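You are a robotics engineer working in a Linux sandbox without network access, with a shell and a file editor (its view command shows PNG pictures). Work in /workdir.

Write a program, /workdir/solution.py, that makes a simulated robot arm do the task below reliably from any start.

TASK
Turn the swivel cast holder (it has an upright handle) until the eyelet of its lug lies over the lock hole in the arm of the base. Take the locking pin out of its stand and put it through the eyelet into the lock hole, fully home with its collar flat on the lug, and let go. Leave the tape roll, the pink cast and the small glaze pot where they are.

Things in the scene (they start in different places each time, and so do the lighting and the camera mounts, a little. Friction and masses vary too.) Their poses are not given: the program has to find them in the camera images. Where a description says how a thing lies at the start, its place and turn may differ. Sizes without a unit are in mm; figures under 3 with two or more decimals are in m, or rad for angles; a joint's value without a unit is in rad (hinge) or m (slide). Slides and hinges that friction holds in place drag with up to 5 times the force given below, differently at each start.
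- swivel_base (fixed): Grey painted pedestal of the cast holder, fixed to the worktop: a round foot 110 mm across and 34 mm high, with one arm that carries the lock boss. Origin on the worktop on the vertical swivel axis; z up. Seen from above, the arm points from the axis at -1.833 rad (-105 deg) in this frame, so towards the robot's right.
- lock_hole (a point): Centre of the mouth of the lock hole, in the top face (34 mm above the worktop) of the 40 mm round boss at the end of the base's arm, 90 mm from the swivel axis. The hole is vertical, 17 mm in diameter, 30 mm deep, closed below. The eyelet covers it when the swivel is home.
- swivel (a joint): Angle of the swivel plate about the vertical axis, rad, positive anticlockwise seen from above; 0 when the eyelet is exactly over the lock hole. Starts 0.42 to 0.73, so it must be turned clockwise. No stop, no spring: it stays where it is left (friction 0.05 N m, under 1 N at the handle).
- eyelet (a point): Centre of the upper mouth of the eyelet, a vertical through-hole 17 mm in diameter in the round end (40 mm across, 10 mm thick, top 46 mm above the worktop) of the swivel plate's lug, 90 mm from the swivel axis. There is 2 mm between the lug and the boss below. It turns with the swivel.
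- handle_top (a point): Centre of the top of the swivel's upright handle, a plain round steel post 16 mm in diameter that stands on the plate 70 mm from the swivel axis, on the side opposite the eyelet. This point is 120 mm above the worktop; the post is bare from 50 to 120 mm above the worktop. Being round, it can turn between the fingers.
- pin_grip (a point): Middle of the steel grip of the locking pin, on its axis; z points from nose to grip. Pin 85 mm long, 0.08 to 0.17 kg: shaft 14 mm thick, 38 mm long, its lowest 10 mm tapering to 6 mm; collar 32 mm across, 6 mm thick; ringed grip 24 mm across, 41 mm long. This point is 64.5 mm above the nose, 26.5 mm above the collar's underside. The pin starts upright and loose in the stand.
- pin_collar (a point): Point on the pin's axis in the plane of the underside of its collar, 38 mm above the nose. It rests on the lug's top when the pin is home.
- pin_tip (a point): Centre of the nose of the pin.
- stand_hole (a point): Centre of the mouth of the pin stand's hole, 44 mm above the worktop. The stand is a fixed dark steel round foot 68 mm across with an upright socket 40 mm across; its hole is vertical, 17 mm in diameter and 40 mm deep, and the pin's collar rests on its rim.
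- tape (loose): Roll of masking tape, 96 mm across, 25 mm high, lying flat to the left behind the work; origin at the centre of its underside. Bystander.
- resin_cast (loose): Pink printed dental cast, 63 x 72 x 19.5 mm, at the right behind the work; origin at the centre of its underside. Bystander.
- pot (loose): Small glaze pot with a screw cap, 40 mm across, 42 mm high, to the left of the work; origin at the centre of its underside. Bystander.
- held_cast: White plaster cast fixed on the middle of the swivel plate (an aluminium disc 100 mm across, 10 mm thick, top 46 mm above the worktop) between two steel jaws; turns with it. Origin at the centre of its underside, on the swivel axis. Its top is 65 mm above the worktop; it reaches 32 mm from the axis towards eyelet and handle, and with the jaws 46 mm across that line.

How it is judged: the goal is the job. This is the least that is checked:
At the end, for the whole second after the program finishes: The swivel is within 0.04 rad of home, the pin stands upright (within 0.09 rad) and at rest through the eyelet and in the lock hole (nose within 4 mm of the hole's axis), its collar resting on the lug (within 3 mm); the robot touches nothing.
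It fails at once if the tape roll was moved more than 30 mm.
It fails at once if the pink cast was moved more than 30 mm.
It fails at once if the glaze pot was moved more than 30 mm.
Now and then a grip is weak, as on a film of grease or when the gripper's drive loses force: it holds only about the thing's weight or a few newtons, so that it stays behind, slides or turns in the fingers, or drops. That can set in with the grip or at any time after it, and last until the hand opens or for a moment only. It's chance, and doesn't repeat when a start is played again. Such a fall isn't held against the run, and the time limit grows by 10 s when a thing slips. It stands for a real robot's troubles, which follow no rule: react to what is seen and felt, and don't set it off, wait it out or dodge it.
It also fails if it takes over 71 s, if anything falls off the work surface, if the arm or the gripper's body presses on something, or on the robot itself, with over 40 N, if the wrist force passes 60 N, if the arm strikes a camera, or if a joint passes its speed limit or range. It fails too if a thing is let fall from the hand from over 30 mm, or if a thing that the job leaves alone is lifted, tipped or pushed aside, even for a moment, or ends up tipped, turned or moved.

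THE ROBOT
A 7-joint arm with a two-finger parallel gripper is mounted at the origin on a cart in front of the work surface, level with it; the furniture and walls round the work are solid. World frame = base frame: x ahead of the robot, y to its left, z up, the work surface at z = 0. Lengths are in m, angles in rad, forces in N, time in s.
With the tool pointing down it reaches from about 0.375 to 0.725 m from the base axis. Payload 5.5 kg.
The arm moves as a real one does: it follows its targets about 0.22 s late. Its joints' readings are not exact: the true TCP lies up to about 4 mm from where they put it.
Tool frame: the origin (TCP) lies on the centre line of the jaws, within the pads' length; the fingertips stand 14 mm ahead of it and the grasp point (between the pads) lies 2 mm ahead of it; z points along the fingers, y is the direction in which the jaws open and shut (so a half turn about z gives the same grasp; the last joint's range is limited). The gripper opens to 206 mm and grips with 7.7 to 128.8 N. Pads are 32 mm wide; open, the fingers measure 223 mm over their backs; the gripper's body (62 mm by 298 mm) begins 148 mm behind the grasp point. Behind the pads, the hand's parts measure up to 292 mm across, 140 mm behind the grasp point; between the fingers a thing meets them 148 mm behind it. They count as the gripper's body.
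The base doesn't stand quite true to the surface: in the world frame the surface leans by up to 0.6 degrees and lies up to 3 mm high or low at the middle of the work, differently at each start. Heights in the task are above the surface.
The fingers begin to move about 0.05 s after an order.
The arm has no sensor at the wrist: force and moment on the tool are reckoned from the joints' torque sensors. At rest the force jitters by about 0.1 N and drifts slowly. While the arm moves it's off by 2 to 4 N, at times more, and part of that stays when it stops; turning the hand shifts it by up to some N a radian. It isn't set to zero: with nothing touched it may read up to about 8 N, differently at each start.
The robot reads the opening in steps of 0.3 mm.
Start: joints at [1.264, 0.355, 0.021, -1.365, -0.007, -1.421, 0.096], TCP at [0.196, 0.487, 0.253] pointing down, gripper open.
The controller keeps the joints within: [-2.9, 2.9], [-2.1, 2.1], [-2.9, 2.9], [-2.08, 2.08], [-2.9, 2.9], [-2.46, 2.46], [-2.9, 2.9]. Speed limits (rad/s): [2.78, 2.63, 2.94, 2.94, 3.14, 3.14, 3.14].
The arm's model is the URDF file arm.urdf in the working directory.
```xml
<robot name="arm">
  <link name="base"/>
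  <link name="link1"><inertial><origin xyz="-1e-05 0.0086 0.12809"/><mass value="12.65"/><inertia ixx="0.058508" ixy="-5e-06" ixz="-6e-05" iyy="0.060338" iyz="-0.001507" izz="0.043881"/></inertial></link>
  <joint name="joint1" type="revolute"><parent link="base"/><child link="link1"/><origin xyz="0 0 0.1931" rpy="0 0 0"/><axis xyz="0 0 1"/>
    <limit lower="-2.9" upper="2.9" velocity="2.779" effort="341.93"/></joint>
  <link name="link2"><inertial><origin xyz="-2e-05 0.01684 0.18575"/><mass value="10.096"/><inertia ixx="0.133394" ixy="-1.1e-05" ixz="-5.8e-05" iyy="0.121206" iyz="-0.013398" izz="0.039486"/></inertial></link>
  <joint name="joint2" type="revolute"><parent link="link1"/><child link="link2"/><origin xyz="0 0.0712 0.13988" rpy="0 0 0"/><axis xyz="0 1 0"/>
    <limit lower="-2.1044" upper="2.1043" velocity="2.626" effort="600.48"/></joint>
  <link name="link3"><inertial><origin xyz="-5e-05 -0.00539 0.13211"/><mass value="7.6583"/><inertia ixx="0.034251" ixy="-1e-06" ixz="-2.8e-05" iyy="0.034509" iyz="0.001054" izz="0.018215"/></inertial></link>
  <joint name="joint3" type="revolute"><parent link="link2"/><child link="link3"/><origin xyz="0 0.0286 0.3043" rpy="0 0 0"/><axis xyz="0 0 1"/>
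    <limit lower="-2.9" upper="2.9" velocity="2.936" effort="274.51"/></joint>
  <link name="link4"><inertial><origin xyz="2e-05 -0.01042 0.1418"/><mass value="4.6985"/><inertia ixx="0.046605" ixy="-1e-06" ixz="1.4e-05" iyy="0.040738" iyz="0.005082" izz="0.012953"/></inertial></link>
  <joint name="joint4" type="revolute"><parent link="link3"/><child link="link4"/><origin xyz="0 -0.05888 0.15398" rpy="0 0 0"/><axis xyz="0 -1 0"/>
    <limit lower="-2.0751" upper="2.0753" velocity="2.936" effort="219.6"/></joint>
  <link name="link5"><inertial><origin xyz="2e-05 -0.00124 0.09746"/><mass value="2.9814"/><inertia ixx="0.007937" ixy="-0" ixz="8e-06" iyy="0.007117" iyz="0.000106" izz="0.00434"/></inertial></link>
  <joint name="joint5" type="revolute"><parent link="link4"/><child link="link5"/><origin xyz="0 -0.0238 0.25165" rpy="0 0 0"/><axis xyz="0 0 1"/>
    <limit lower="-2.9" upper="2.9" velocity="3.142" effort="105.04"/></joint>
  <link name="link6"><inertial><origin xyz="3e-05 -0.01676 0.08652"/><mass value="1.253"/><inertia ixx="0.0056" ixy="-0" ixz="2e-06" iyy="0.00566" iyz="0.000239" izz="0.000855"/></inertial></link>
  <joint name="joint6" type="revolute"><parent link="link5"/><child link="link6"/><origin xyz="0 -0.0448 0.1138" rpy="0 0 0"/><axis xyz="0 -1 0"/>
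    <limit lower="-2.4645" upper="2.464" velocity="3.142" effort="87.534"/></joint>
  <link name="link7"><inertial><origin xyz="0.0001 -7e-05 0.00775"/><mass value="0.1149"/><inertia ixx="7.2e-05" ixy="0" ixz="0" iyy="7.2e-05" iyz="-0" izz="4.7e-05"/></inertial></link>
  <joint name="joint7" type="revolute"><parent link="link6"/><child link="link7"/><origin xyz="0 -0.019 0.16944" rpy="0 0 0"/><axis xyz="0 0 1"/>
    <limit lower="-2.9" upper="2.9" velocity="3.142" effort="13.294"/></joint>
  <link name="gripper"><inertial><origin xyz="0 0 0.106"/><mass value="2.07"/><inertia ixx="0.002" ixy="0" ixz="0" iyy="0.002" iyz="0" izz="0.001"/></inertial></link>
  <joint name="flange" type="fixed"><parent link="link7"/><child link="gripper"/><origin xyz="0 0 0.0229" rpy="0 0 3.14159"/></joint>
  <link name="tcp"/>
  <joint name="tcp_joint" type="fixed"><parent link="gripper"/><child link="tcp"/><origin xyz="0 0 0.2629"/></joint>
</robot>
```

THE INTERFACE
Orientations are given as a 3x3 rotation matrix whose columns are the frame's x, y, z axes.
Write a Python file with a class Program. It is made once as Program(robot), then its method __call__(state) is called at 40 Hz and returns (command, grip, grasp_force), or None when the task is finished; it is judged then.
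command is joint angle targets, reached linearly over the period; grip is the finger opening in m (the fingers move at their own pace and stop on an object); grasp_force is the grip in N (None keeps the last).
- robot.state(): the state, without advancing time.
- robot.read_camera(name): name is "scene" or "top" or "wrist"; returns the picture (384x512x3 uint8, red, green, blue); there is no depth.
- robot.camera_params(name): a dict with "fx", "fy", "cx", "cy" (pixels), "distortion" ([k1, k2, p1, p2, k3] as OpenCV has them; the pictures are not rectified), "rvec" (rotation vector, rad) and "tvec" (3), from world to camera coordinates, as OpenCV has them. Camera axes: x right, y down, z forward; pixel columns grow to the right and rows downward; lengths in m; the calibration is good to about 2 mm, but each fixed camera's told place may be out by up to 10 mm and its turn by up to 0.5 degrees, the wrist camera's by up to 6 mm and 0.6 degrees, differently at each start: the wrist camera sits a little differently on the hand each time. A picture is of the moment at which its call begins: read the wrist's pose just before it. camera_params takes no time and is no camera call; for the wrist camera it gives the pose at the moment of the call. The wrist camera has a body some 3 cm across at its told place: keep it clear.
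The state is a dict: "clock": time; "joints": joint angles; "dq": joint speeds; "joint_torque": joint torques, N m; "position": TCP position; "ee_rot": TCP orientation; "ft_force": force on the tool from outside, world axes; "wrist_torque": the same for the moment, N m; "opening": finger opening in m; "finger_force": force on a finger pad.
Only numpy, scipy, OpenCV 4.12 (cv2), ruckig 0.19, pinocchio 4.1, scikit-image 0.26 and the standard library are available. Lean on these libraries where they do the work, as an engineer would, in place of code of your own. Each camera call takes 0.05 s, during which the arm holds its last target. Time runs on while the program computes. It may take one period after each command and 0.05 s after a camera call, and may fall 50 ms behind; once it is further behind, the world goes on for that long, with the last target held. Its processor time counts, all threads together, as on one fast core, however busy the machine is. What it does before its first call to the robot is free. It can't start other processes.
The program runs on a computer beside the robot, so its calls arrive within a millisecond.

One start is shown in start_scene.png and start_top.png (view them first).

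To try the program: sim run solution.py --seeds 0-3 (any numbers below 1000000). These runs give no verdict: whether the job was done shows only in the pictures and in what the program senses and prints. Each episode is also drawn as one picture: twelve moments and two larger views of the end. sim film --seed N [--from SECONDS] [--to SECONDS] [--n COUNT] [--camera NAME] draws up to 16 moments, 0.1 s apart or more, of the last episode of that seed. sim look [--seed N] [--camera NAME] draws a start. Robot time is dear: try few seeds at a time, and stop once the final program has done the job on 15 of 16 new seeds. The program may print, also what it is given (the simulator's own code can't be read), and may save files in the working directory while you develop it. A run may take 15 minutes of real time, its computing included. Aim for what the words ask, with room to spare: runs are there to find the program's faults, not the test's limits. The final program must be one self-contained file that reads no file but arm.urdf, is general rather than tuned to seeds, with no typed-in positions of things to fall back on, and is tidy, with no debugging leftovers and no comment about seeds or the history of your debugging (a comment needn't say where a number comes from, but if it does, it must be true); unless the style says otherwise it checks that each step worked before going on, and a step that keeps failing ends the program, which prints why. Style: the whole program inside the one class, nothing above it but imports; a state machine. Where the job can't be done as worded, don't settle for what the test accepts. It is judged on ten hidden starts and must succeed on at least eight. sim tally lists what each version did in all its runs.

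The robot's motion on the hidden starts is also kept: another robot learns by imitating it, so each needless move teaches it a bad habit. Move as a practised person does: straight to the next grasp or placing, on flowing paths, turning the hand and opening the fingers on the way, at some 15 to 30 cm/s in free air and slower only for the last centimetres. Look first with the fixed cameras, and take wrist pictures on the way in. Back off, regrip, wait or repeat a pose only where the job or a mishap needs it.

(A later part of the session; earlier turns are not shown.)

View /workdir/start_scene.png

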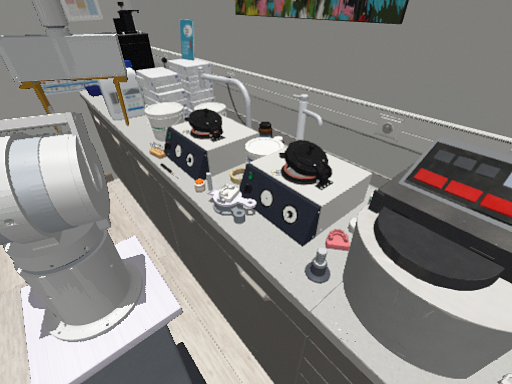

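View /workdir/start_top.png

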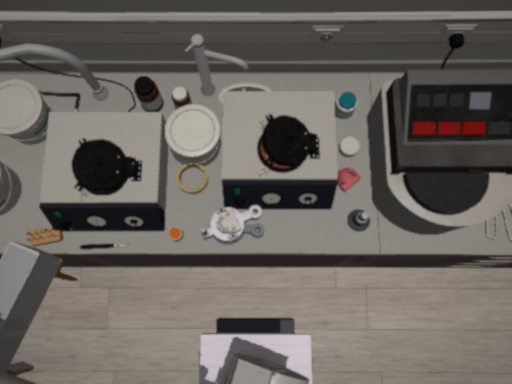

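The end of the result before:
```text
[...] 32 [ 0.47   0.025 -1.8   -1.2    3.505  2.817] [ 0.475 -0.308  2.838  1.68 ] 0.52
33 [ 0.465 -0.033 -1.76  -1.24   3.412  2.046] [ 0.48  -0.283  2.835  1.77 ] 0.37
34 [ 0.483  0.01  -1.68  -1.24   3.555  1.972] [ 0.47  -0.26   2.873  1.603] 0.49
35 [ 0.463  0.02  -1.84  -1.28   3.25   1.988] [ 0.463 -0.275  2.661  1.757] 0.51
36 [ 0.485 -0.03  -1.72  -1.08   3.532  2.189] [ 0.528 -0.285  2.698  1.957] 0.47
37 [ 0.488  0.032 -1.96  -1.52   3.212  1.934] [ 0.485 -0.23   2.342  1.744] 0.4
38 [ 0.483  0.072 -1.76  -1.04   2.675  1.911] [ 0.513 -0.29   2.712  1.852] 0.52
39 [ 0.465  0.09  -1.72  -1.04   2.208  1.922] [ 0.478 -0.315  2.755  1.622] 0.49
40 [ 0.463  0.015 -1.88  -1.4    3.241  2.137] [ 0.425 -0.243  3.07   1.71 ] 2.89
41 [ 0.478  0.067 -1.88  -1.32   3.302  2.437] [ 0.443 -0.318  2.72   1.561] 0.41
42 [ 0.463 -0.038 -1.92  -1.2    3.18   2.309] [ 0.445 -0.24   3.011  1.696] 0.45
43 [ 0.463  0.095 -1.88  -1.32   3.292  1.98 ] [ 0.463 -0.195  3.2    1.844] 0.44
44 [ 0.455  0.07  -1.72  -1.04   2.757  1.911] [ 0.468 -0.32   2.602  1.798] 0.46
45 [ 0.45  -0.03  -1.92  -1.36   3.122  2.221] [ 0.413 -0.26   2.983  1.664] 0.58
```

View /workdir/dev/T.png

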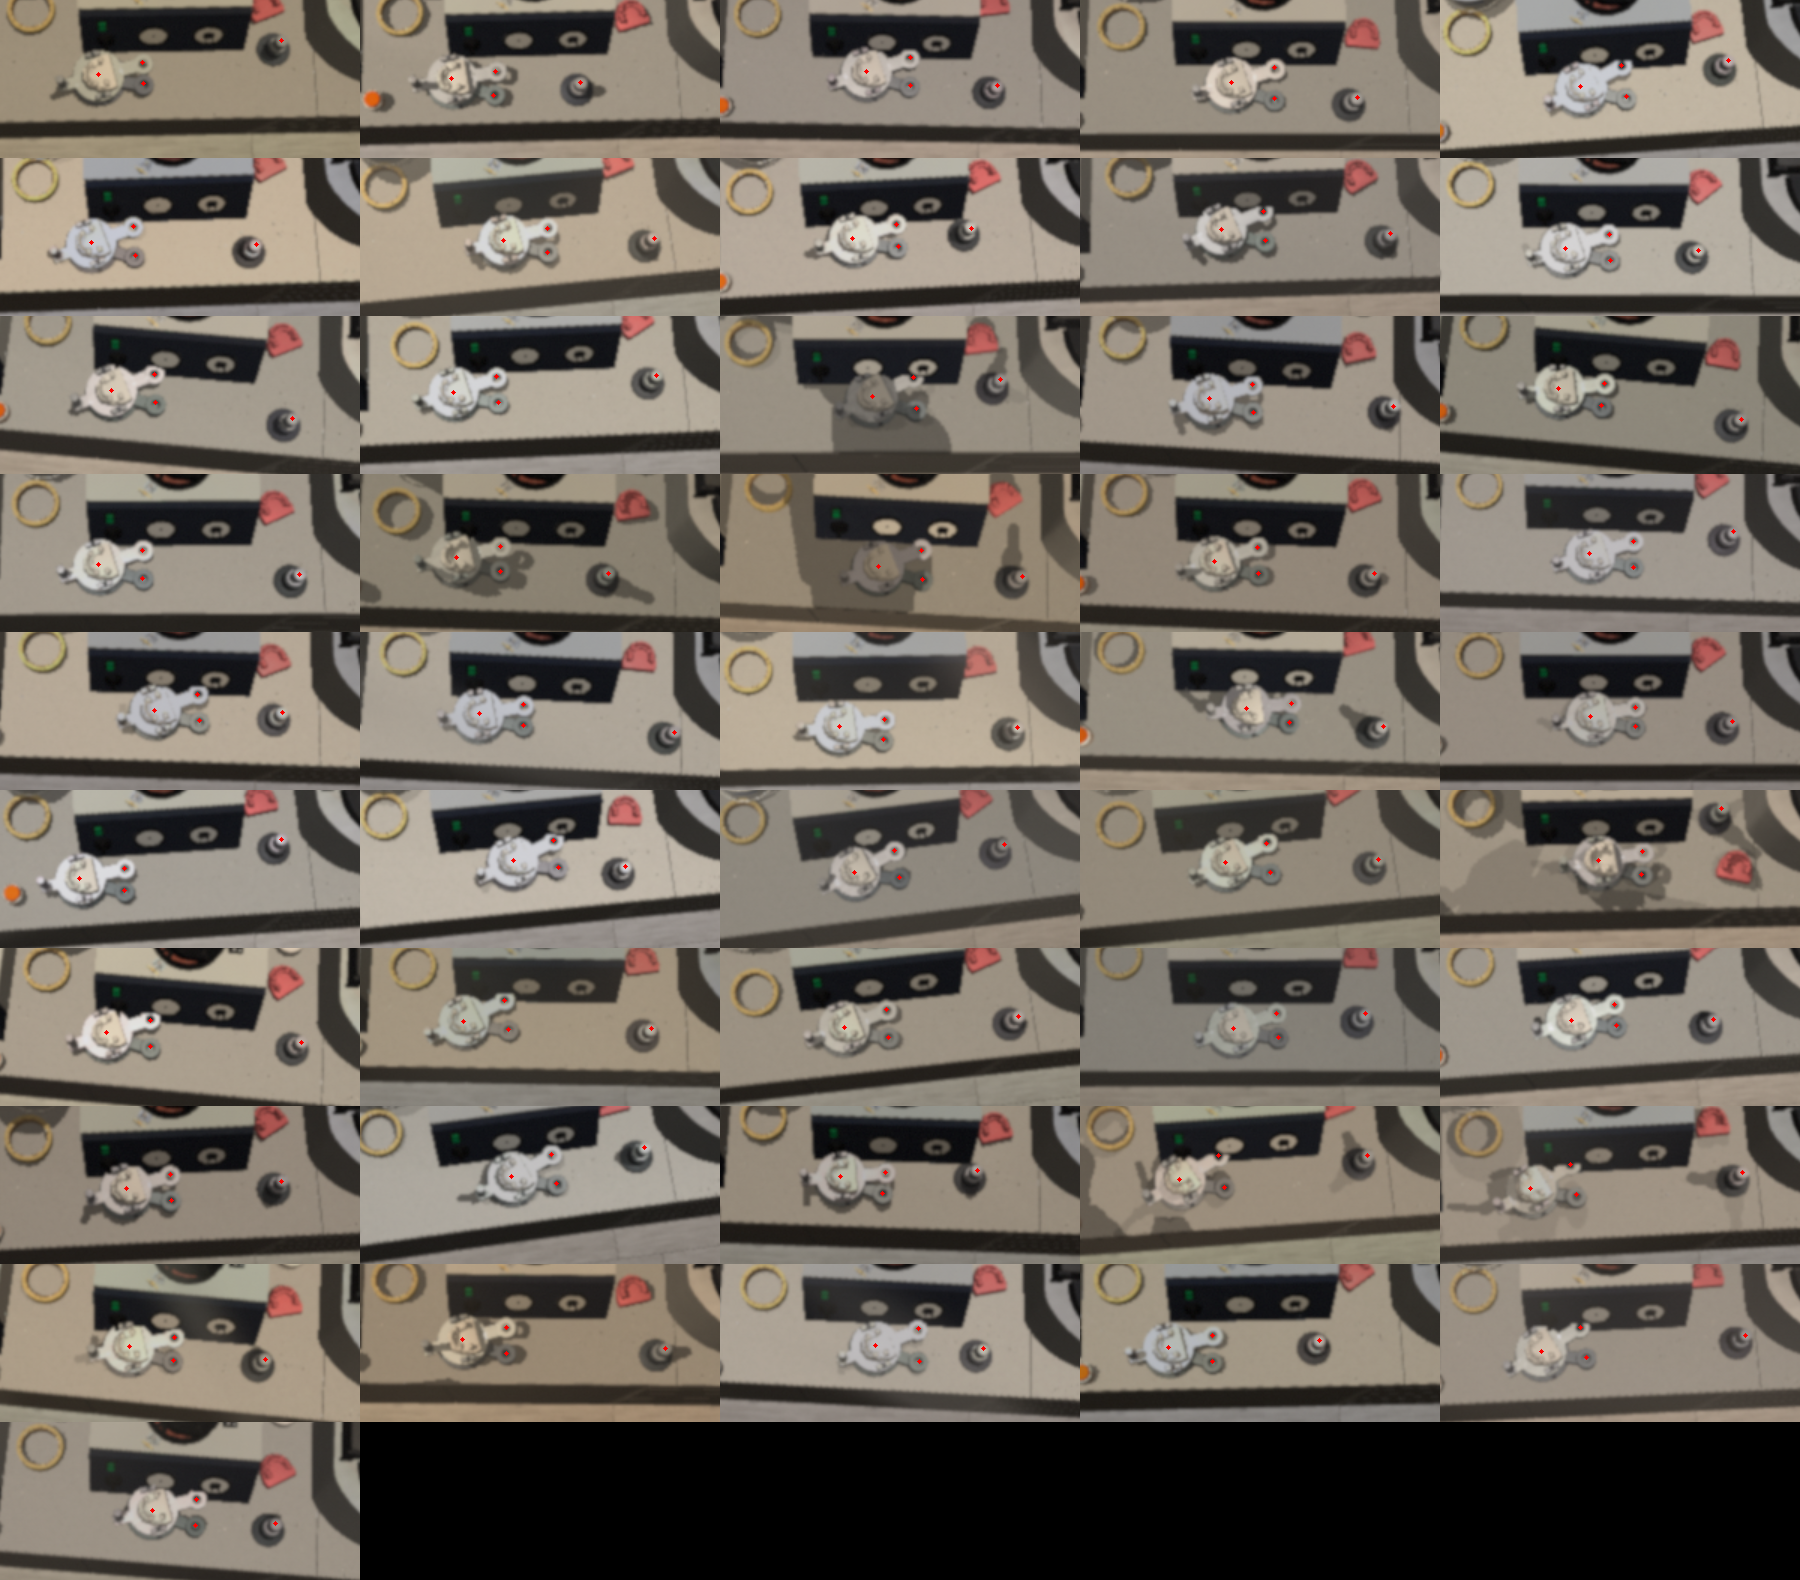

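```bash
cd /workdir; cat > dev/fine.py <<'E'
import pickle,cv2,numpy as np,time
from scipy.optimize import least_squares
from scipy.spatial.transform import Rotation as Rot
np.set_printoptions(precision=2,suppress=True,linewidth=200)
def toolcam(st,cam):
    R=cv2.Rodrigues(cam['rvec'])[0]; return R@st['ee_rot'], R@st['position']+cam['tvec']
def proj(cam,R,t,P):
    c=P@R.T+t; n=c[...,:2]/c[...,2:]
    n=n*(1+cam['distortion'][0]*(n**2).sum(-1,keepdims=True))
    return n*[cam['fx'],cam['fy']]+[cam['cx'],cam['cy']]
def fingers(g,o):
    a,b,s,=g[:3]; P=[];T=[];S=[]
    for k in (-1,1):
        z=np.linspace(.010,-.055,24)
        P+=[np.c_[z*0+.016,z*0+k*(o/2+a),z]]; T+=[np.tile([0,0,-k],(24,1))]
        P+=[np.c_[z*0+.016,k*(o/2+b+s*(.014-z)),z]]; T+=[np.tile([0,-s,k],(24,1))]
        y=np.linspace(a+.0012,b-.0012,6)
        P+=[np.c_[y*0+.016,k*(o/2+y),y*0+.014]]; T+=[np.tile([0,-1,0],(6,1))]
    return np.vstack(P),np.vstack(T)
V=[]
for k in range(6):
    d=pickle.load(open(f'dev/probe_{k}.pkl','rb')); V.append((k,d['state'],*d['wrist']))
log,P=pickle.load(open('dev/explore.pkl','rb'))
V+=[(3,p[1],p[2],p[3]) for p in P[2:7]]
def mounted(m,st,cam):
    R,t=toolcam(st,cam); c=-R.T@t+m[:3]; R=R@Rot.from_rotvec(m[3:]).as_matrix().T
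    return R,-R@c
x=np.r_[.002,.007,.12,np.zeros(36)]
for w in (14,10,6,3,2,2):
    obs=[]
    for k,st,cam,im in V:
        f=im.astype(np.float32); ch=(f[...,0]-f[...,2])/(f[...,0]+f[...,2]+10)
        R,t=mounted(x[3+6*k:9+6*k],st,cam); p,T=fingers(x,st['opening']); uv=proj(cam,R,t,p); d=proj(cam,R,t,p+1e-4*T)-uv
        n=np.c_[d[:,1],-d[:,0]]/np.linalg.norm(d,axis=1)[:,None]
        s=np.arange(-w,w+.1,.25); q=(uv[:,None]+s[:,None]*n[:,None]).astype(np.float32)
        pr=cv2.remap(ch,q,None,cv2.INTER_LINEAR); g=cv2.Sobel(cv2.GaussianBlur(pr,(9,1),2),-1,1,0,ksize=1)
        if w==14 and k==0: print(np.sign(g[np.arange(len(g)),abs(g).argmax(1)]))
        i=abs(g).argmax(1); obs.append((uv+s[i,None]*n,n))
    def res(x):
        r=[]
        for (k,st,cam,im),(q,n) in zip(V,obs):
            R,t=mounted(x[3+6*k:9+6*k],st,cam); r.append(((proj(cam,R,t,fingers(x,st['opening'])[0])-q)*n).sum(1))
        return np.concatenate(r+[x[3:]/np.tile([.003]*3+[.006]*3,6)*.5])
    o=least_squares(res,x,loss='cauchy',f_scale=max(w/6,.5),x_scale=.001); x=o.x
    print(w,x[:3]*1000,np.median(abs(o.fun)))
print(x[3:].reshape(6,6)*1000)
out=[]
for k,st,cam,im in V[4:8]:
    R,t=mounted(x[3+6*k:9+6*k],st,cam); v=cv2.resize(im[180:300,:,::-1],None,fx=3.5,fy=3.5,interpolation=cv2.INTER_CUBIC)
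    for u in proj(cam,R,t,fingers(x,st['opening'])[0]): cv2.circle(v,tuple(np.int32((u-[0,180]+.5)*3.5)),1,(0,255,0),-1)
    out.append(v)
cv2.imwrite('dev/W.png',np.vstack(out))
E
python dev/fine.py
```

View /workdir/dev/W.png

```text
[ 1. -1. -1.  1.  1.  1.  1. -1. -1. -1. -1. -1. -1. -1. -1. -1. -1. -1. -1. -1. -1. -1. -1. -1. -1. -1.  1.  1.  1.  1.  1.  1.  1.  1.  1.  1.  1.  1.  1.  1.  1.  1.  1.  1.  1.  1.  1.  1. -1.
 -1. -1. -1. -1. -1. -1. -1.  1.  1. -1. -1. -1. -1. -1. -1. -1. -1. -1. -1.  1. -1.  1.  1.  1.  1.  1. -1. -1.  1.  1.  1.  1. -1.  1.  1.  1.  1.  1.  1.  1. -1. -1. -1. -1. -1.  1.  1.  1.  1.
  1.  1.  1.  1.  1.  1.  1.  1.  1.  1.]
14 [ 11.34  11.88 -34.57] 0.798751742649414
10 [11.62 11.07  8.14] 0.4835944965424946
6 [10.5  10.31  5.43] 0.2544553648078323
3 [10.15 10.09  1.88] 0.20929363233762255
2 [10.19 10.08  2.62] 0.24185269279864663
2 [10.07  9.95  3.39] 0.24107156473582375
[[ -2.85   6.37  -2.19   1.66  26.25  12.76]
 [ -1.12  -0.16  -7.25   8.93  25.35  -3.63]
 [ -5.64   0.32  -4.12  -0.08  26.84   4.59]
 [-11.27   3.94  -9.15   9.77  57.66  30.4 ]
 [ -6.5    1.85  -8.42   3.76  24.93  11.57]
 [ -9.38  -0.27  -2.98   6.2   23.29  -0.48]]
```

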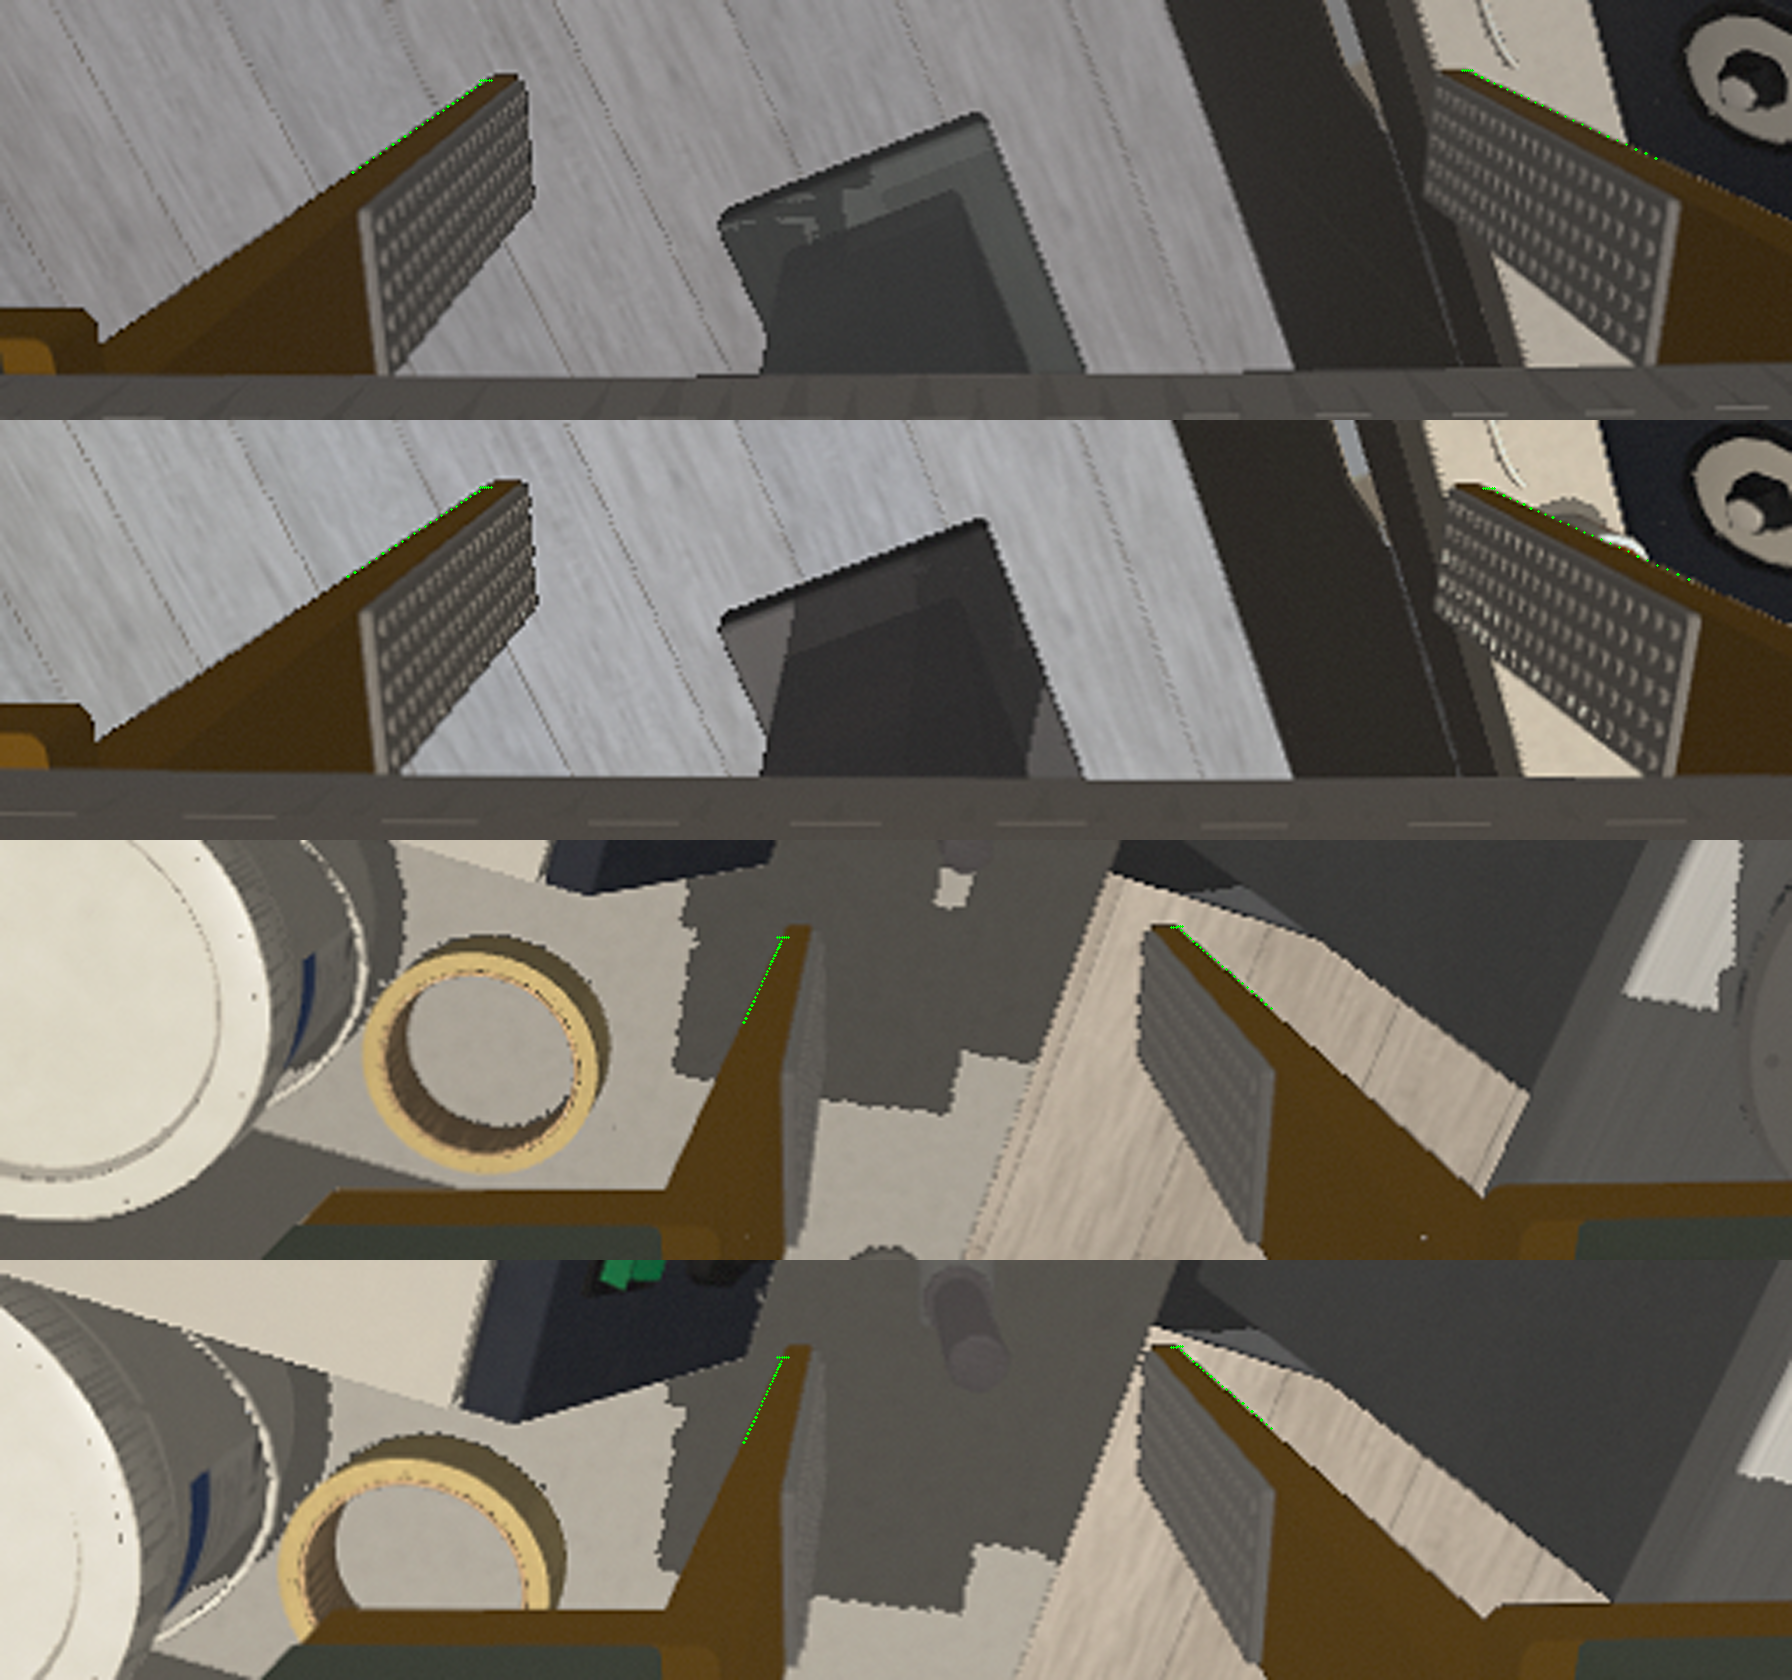

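```bash
cd /workdir; python - <<'E'
s=open('dev/fine.py').read()
s=s.replace("np.tile([0,-s,k],(24,1))","np.tile([0,-s,k],(24,1))").replace("i=abs(g).argmax(1); obs","i=(g*SG).argmax(1); obs").replace("x=np.r_[.002,.007,.12,","SG=1\nx=np.r_[.002,.0085,.03,")
s=s.replace("if w==14 and k==0: print(np.sign(g[np.arange(len(g)),abs(g).argmax(1)]))","SG=np.r_[[1]*48,[-1]*6,[1]*48,[-1]*6][:,None]")
s=s.replace("(14,10,6,3,2,2)","(14,10,6,3,2,2,2)")
open('dev/fine.py','w').write(s)
E
python dev/fine.py
```

View /workdir/dev/W.png

```text
14 [ 4.4  10.76 44.69] 0.3795663720442503
10 [ 4.82 11.82 45.63] 0.32708676323892005
6 [ 5.21 12.6  46.85] 0.30393109197317014
3 [ 5.4  13.   44.94] 0.26920346910559045
2 [ 5.49 13.1  45.95] 0.268517373544926
2 [ 5.5  13.18 45.25] 0.26050455440950687
2 [ 5.47 13.14 46.23] 0.2657158699399882
[[ 4.58  2.3  28.52 -7.75  0.83  6.54]
 [ 6.32 -0.72 26.    1.3   1.98  3.55]
 [ 1.61 -2.84 26.26 -9.57  2.4   2.51]
 [ 5.85 -3.39 20.81 -8.25 -0.77  7.81]
 [ 0.32 -1.41 23.74 -7.02  3.22 10.16]
 [-2.44 -1.66 23.24  0.39  1.3   1.8 ]]
```

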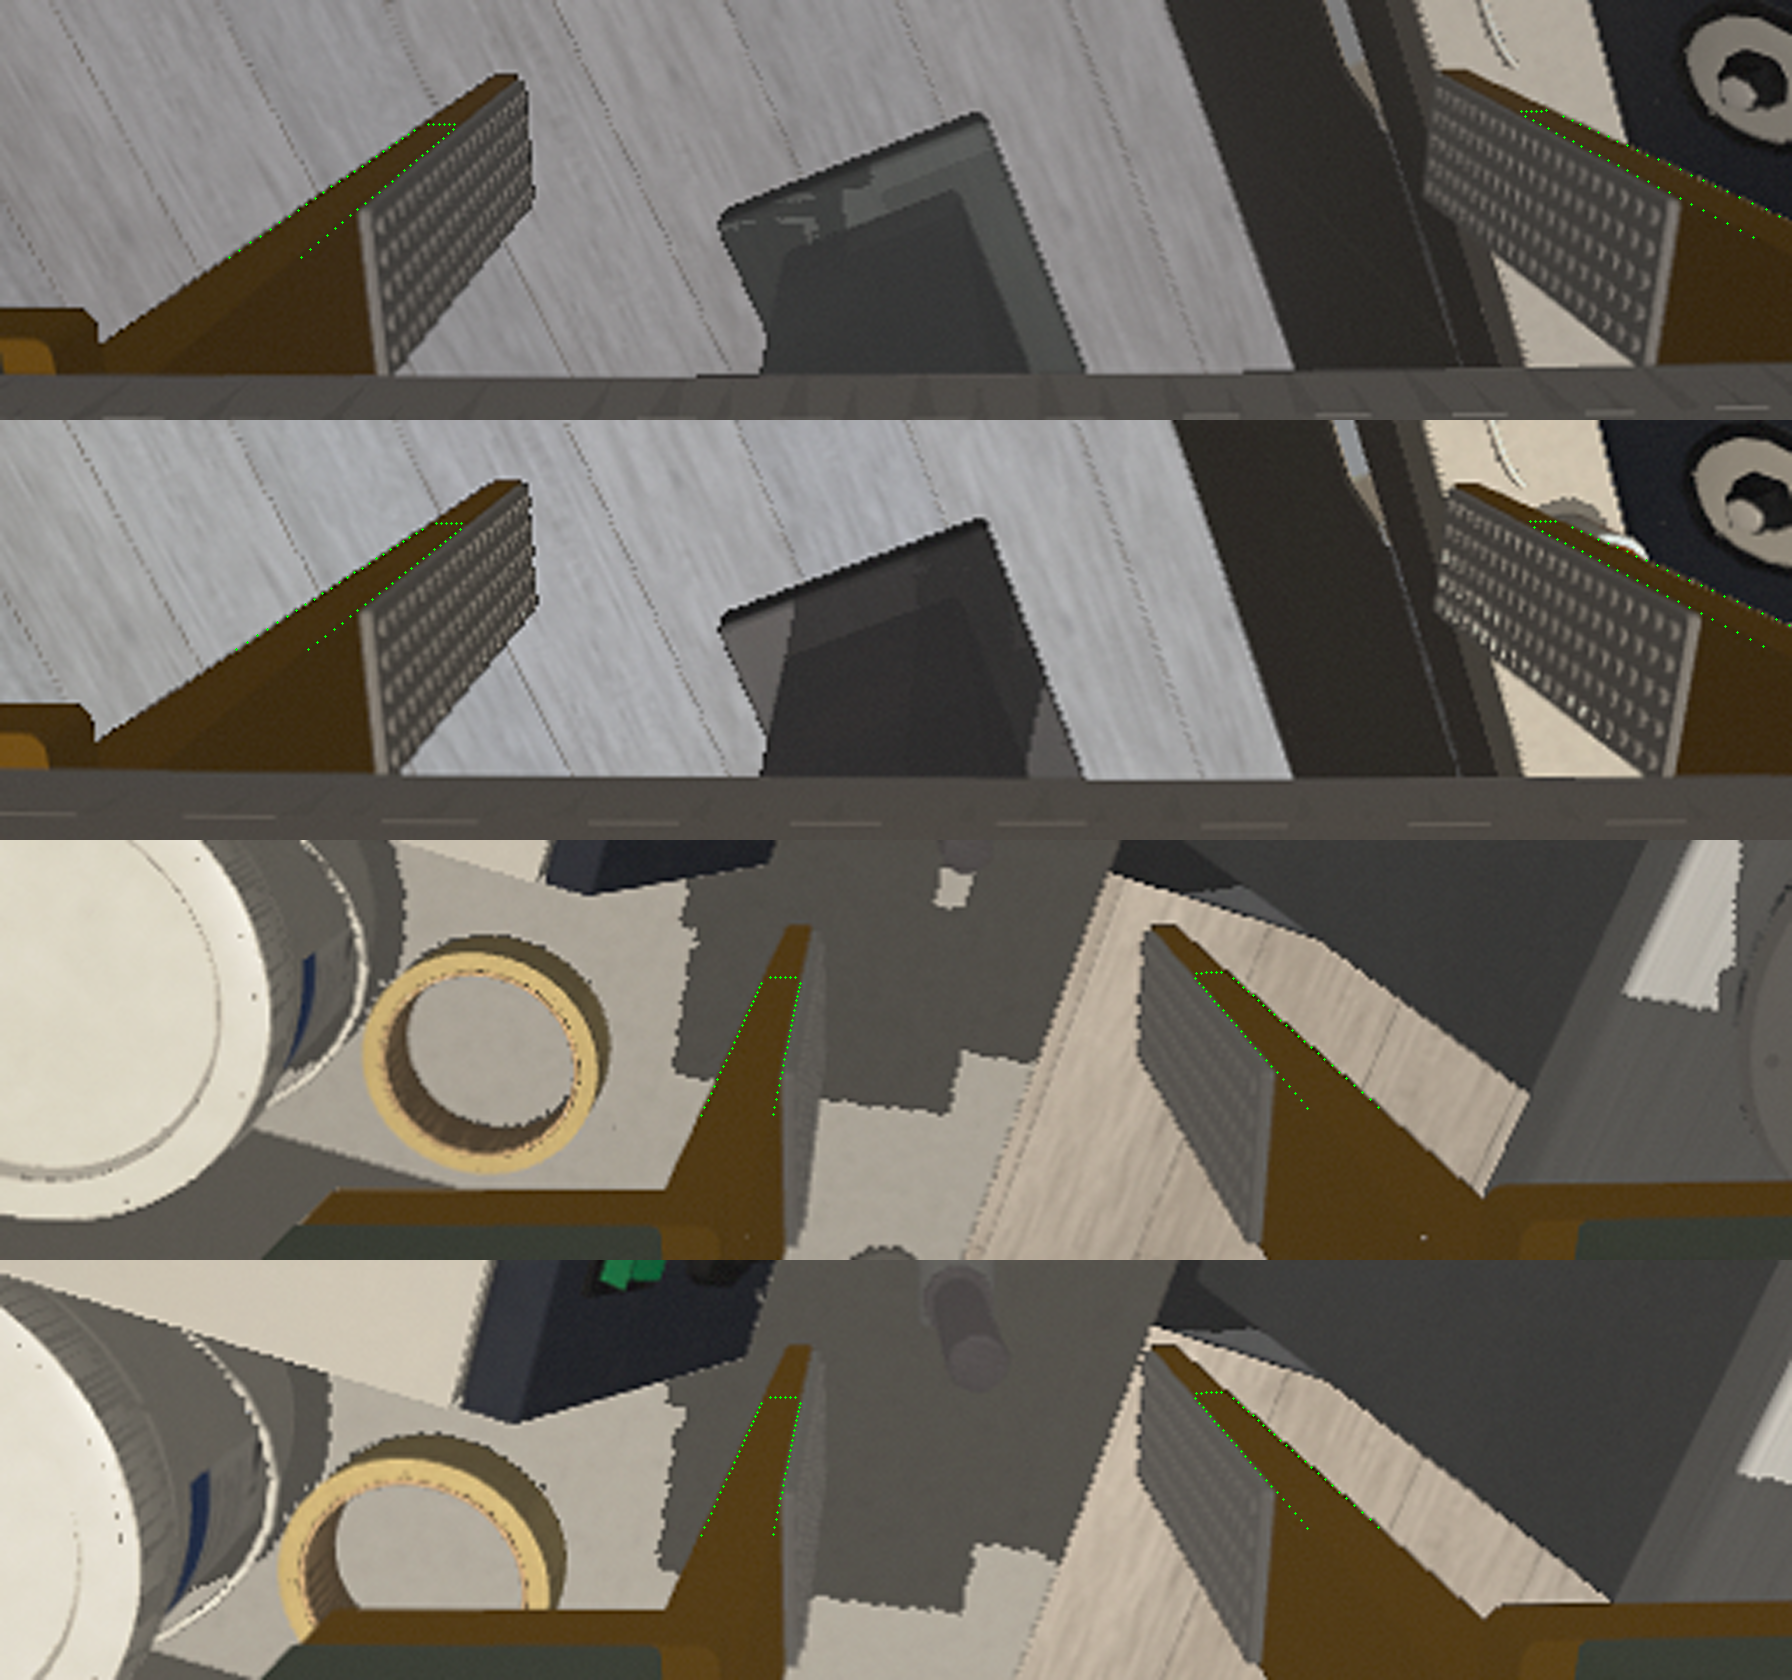

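```bash
cd /workdir; sed -i 's/SG=np.r_\[\[1\]\*48,\[-1\]\*6,\[1\]\*48,\[-1\]\*6\]\[:,None\]/SG=1/; s/np.linspace(.010,-.055,24)/np.linspace(.010,-.05,24)/' dev/fine.py; python dev/fine.py
```

View /workdir/dev/W.png

```text
14 [ 4.59 10.44 45.39] 0.3430281922320443
10 [ 4.81 10.62 46.15] 0.2614805193927281
6 [ 5.24 11.18 43.35] 0.23345892088343273
3 [ 5.5  11.52 43.03] 0.21359926697083742
2 [ 5.45 11.4  44.29] 0.24829228287886967
2 [ 5.43 11.38 43.97] 0.24486996855974008
2 [ 5.45 11.38 44.55] 0.24657932808287208
[[  3.92   3.23  -9.81  -1.43   3.6    4.69]
 [  6.6   -1.48  -9.52   5.28  -0.89  -3.18]
 [  1.14  -1.1   -7.16  -2.29   4.32   3.07]
 [  5.02  -2.72 -20.64  -4.26   2.85   6.02]
 [  0.17  -0.86 -14.42  -0.42   3.19   6.53]
 [ -2.76  -2.48 -11.62   0.55   1.7   -1.82]]
```

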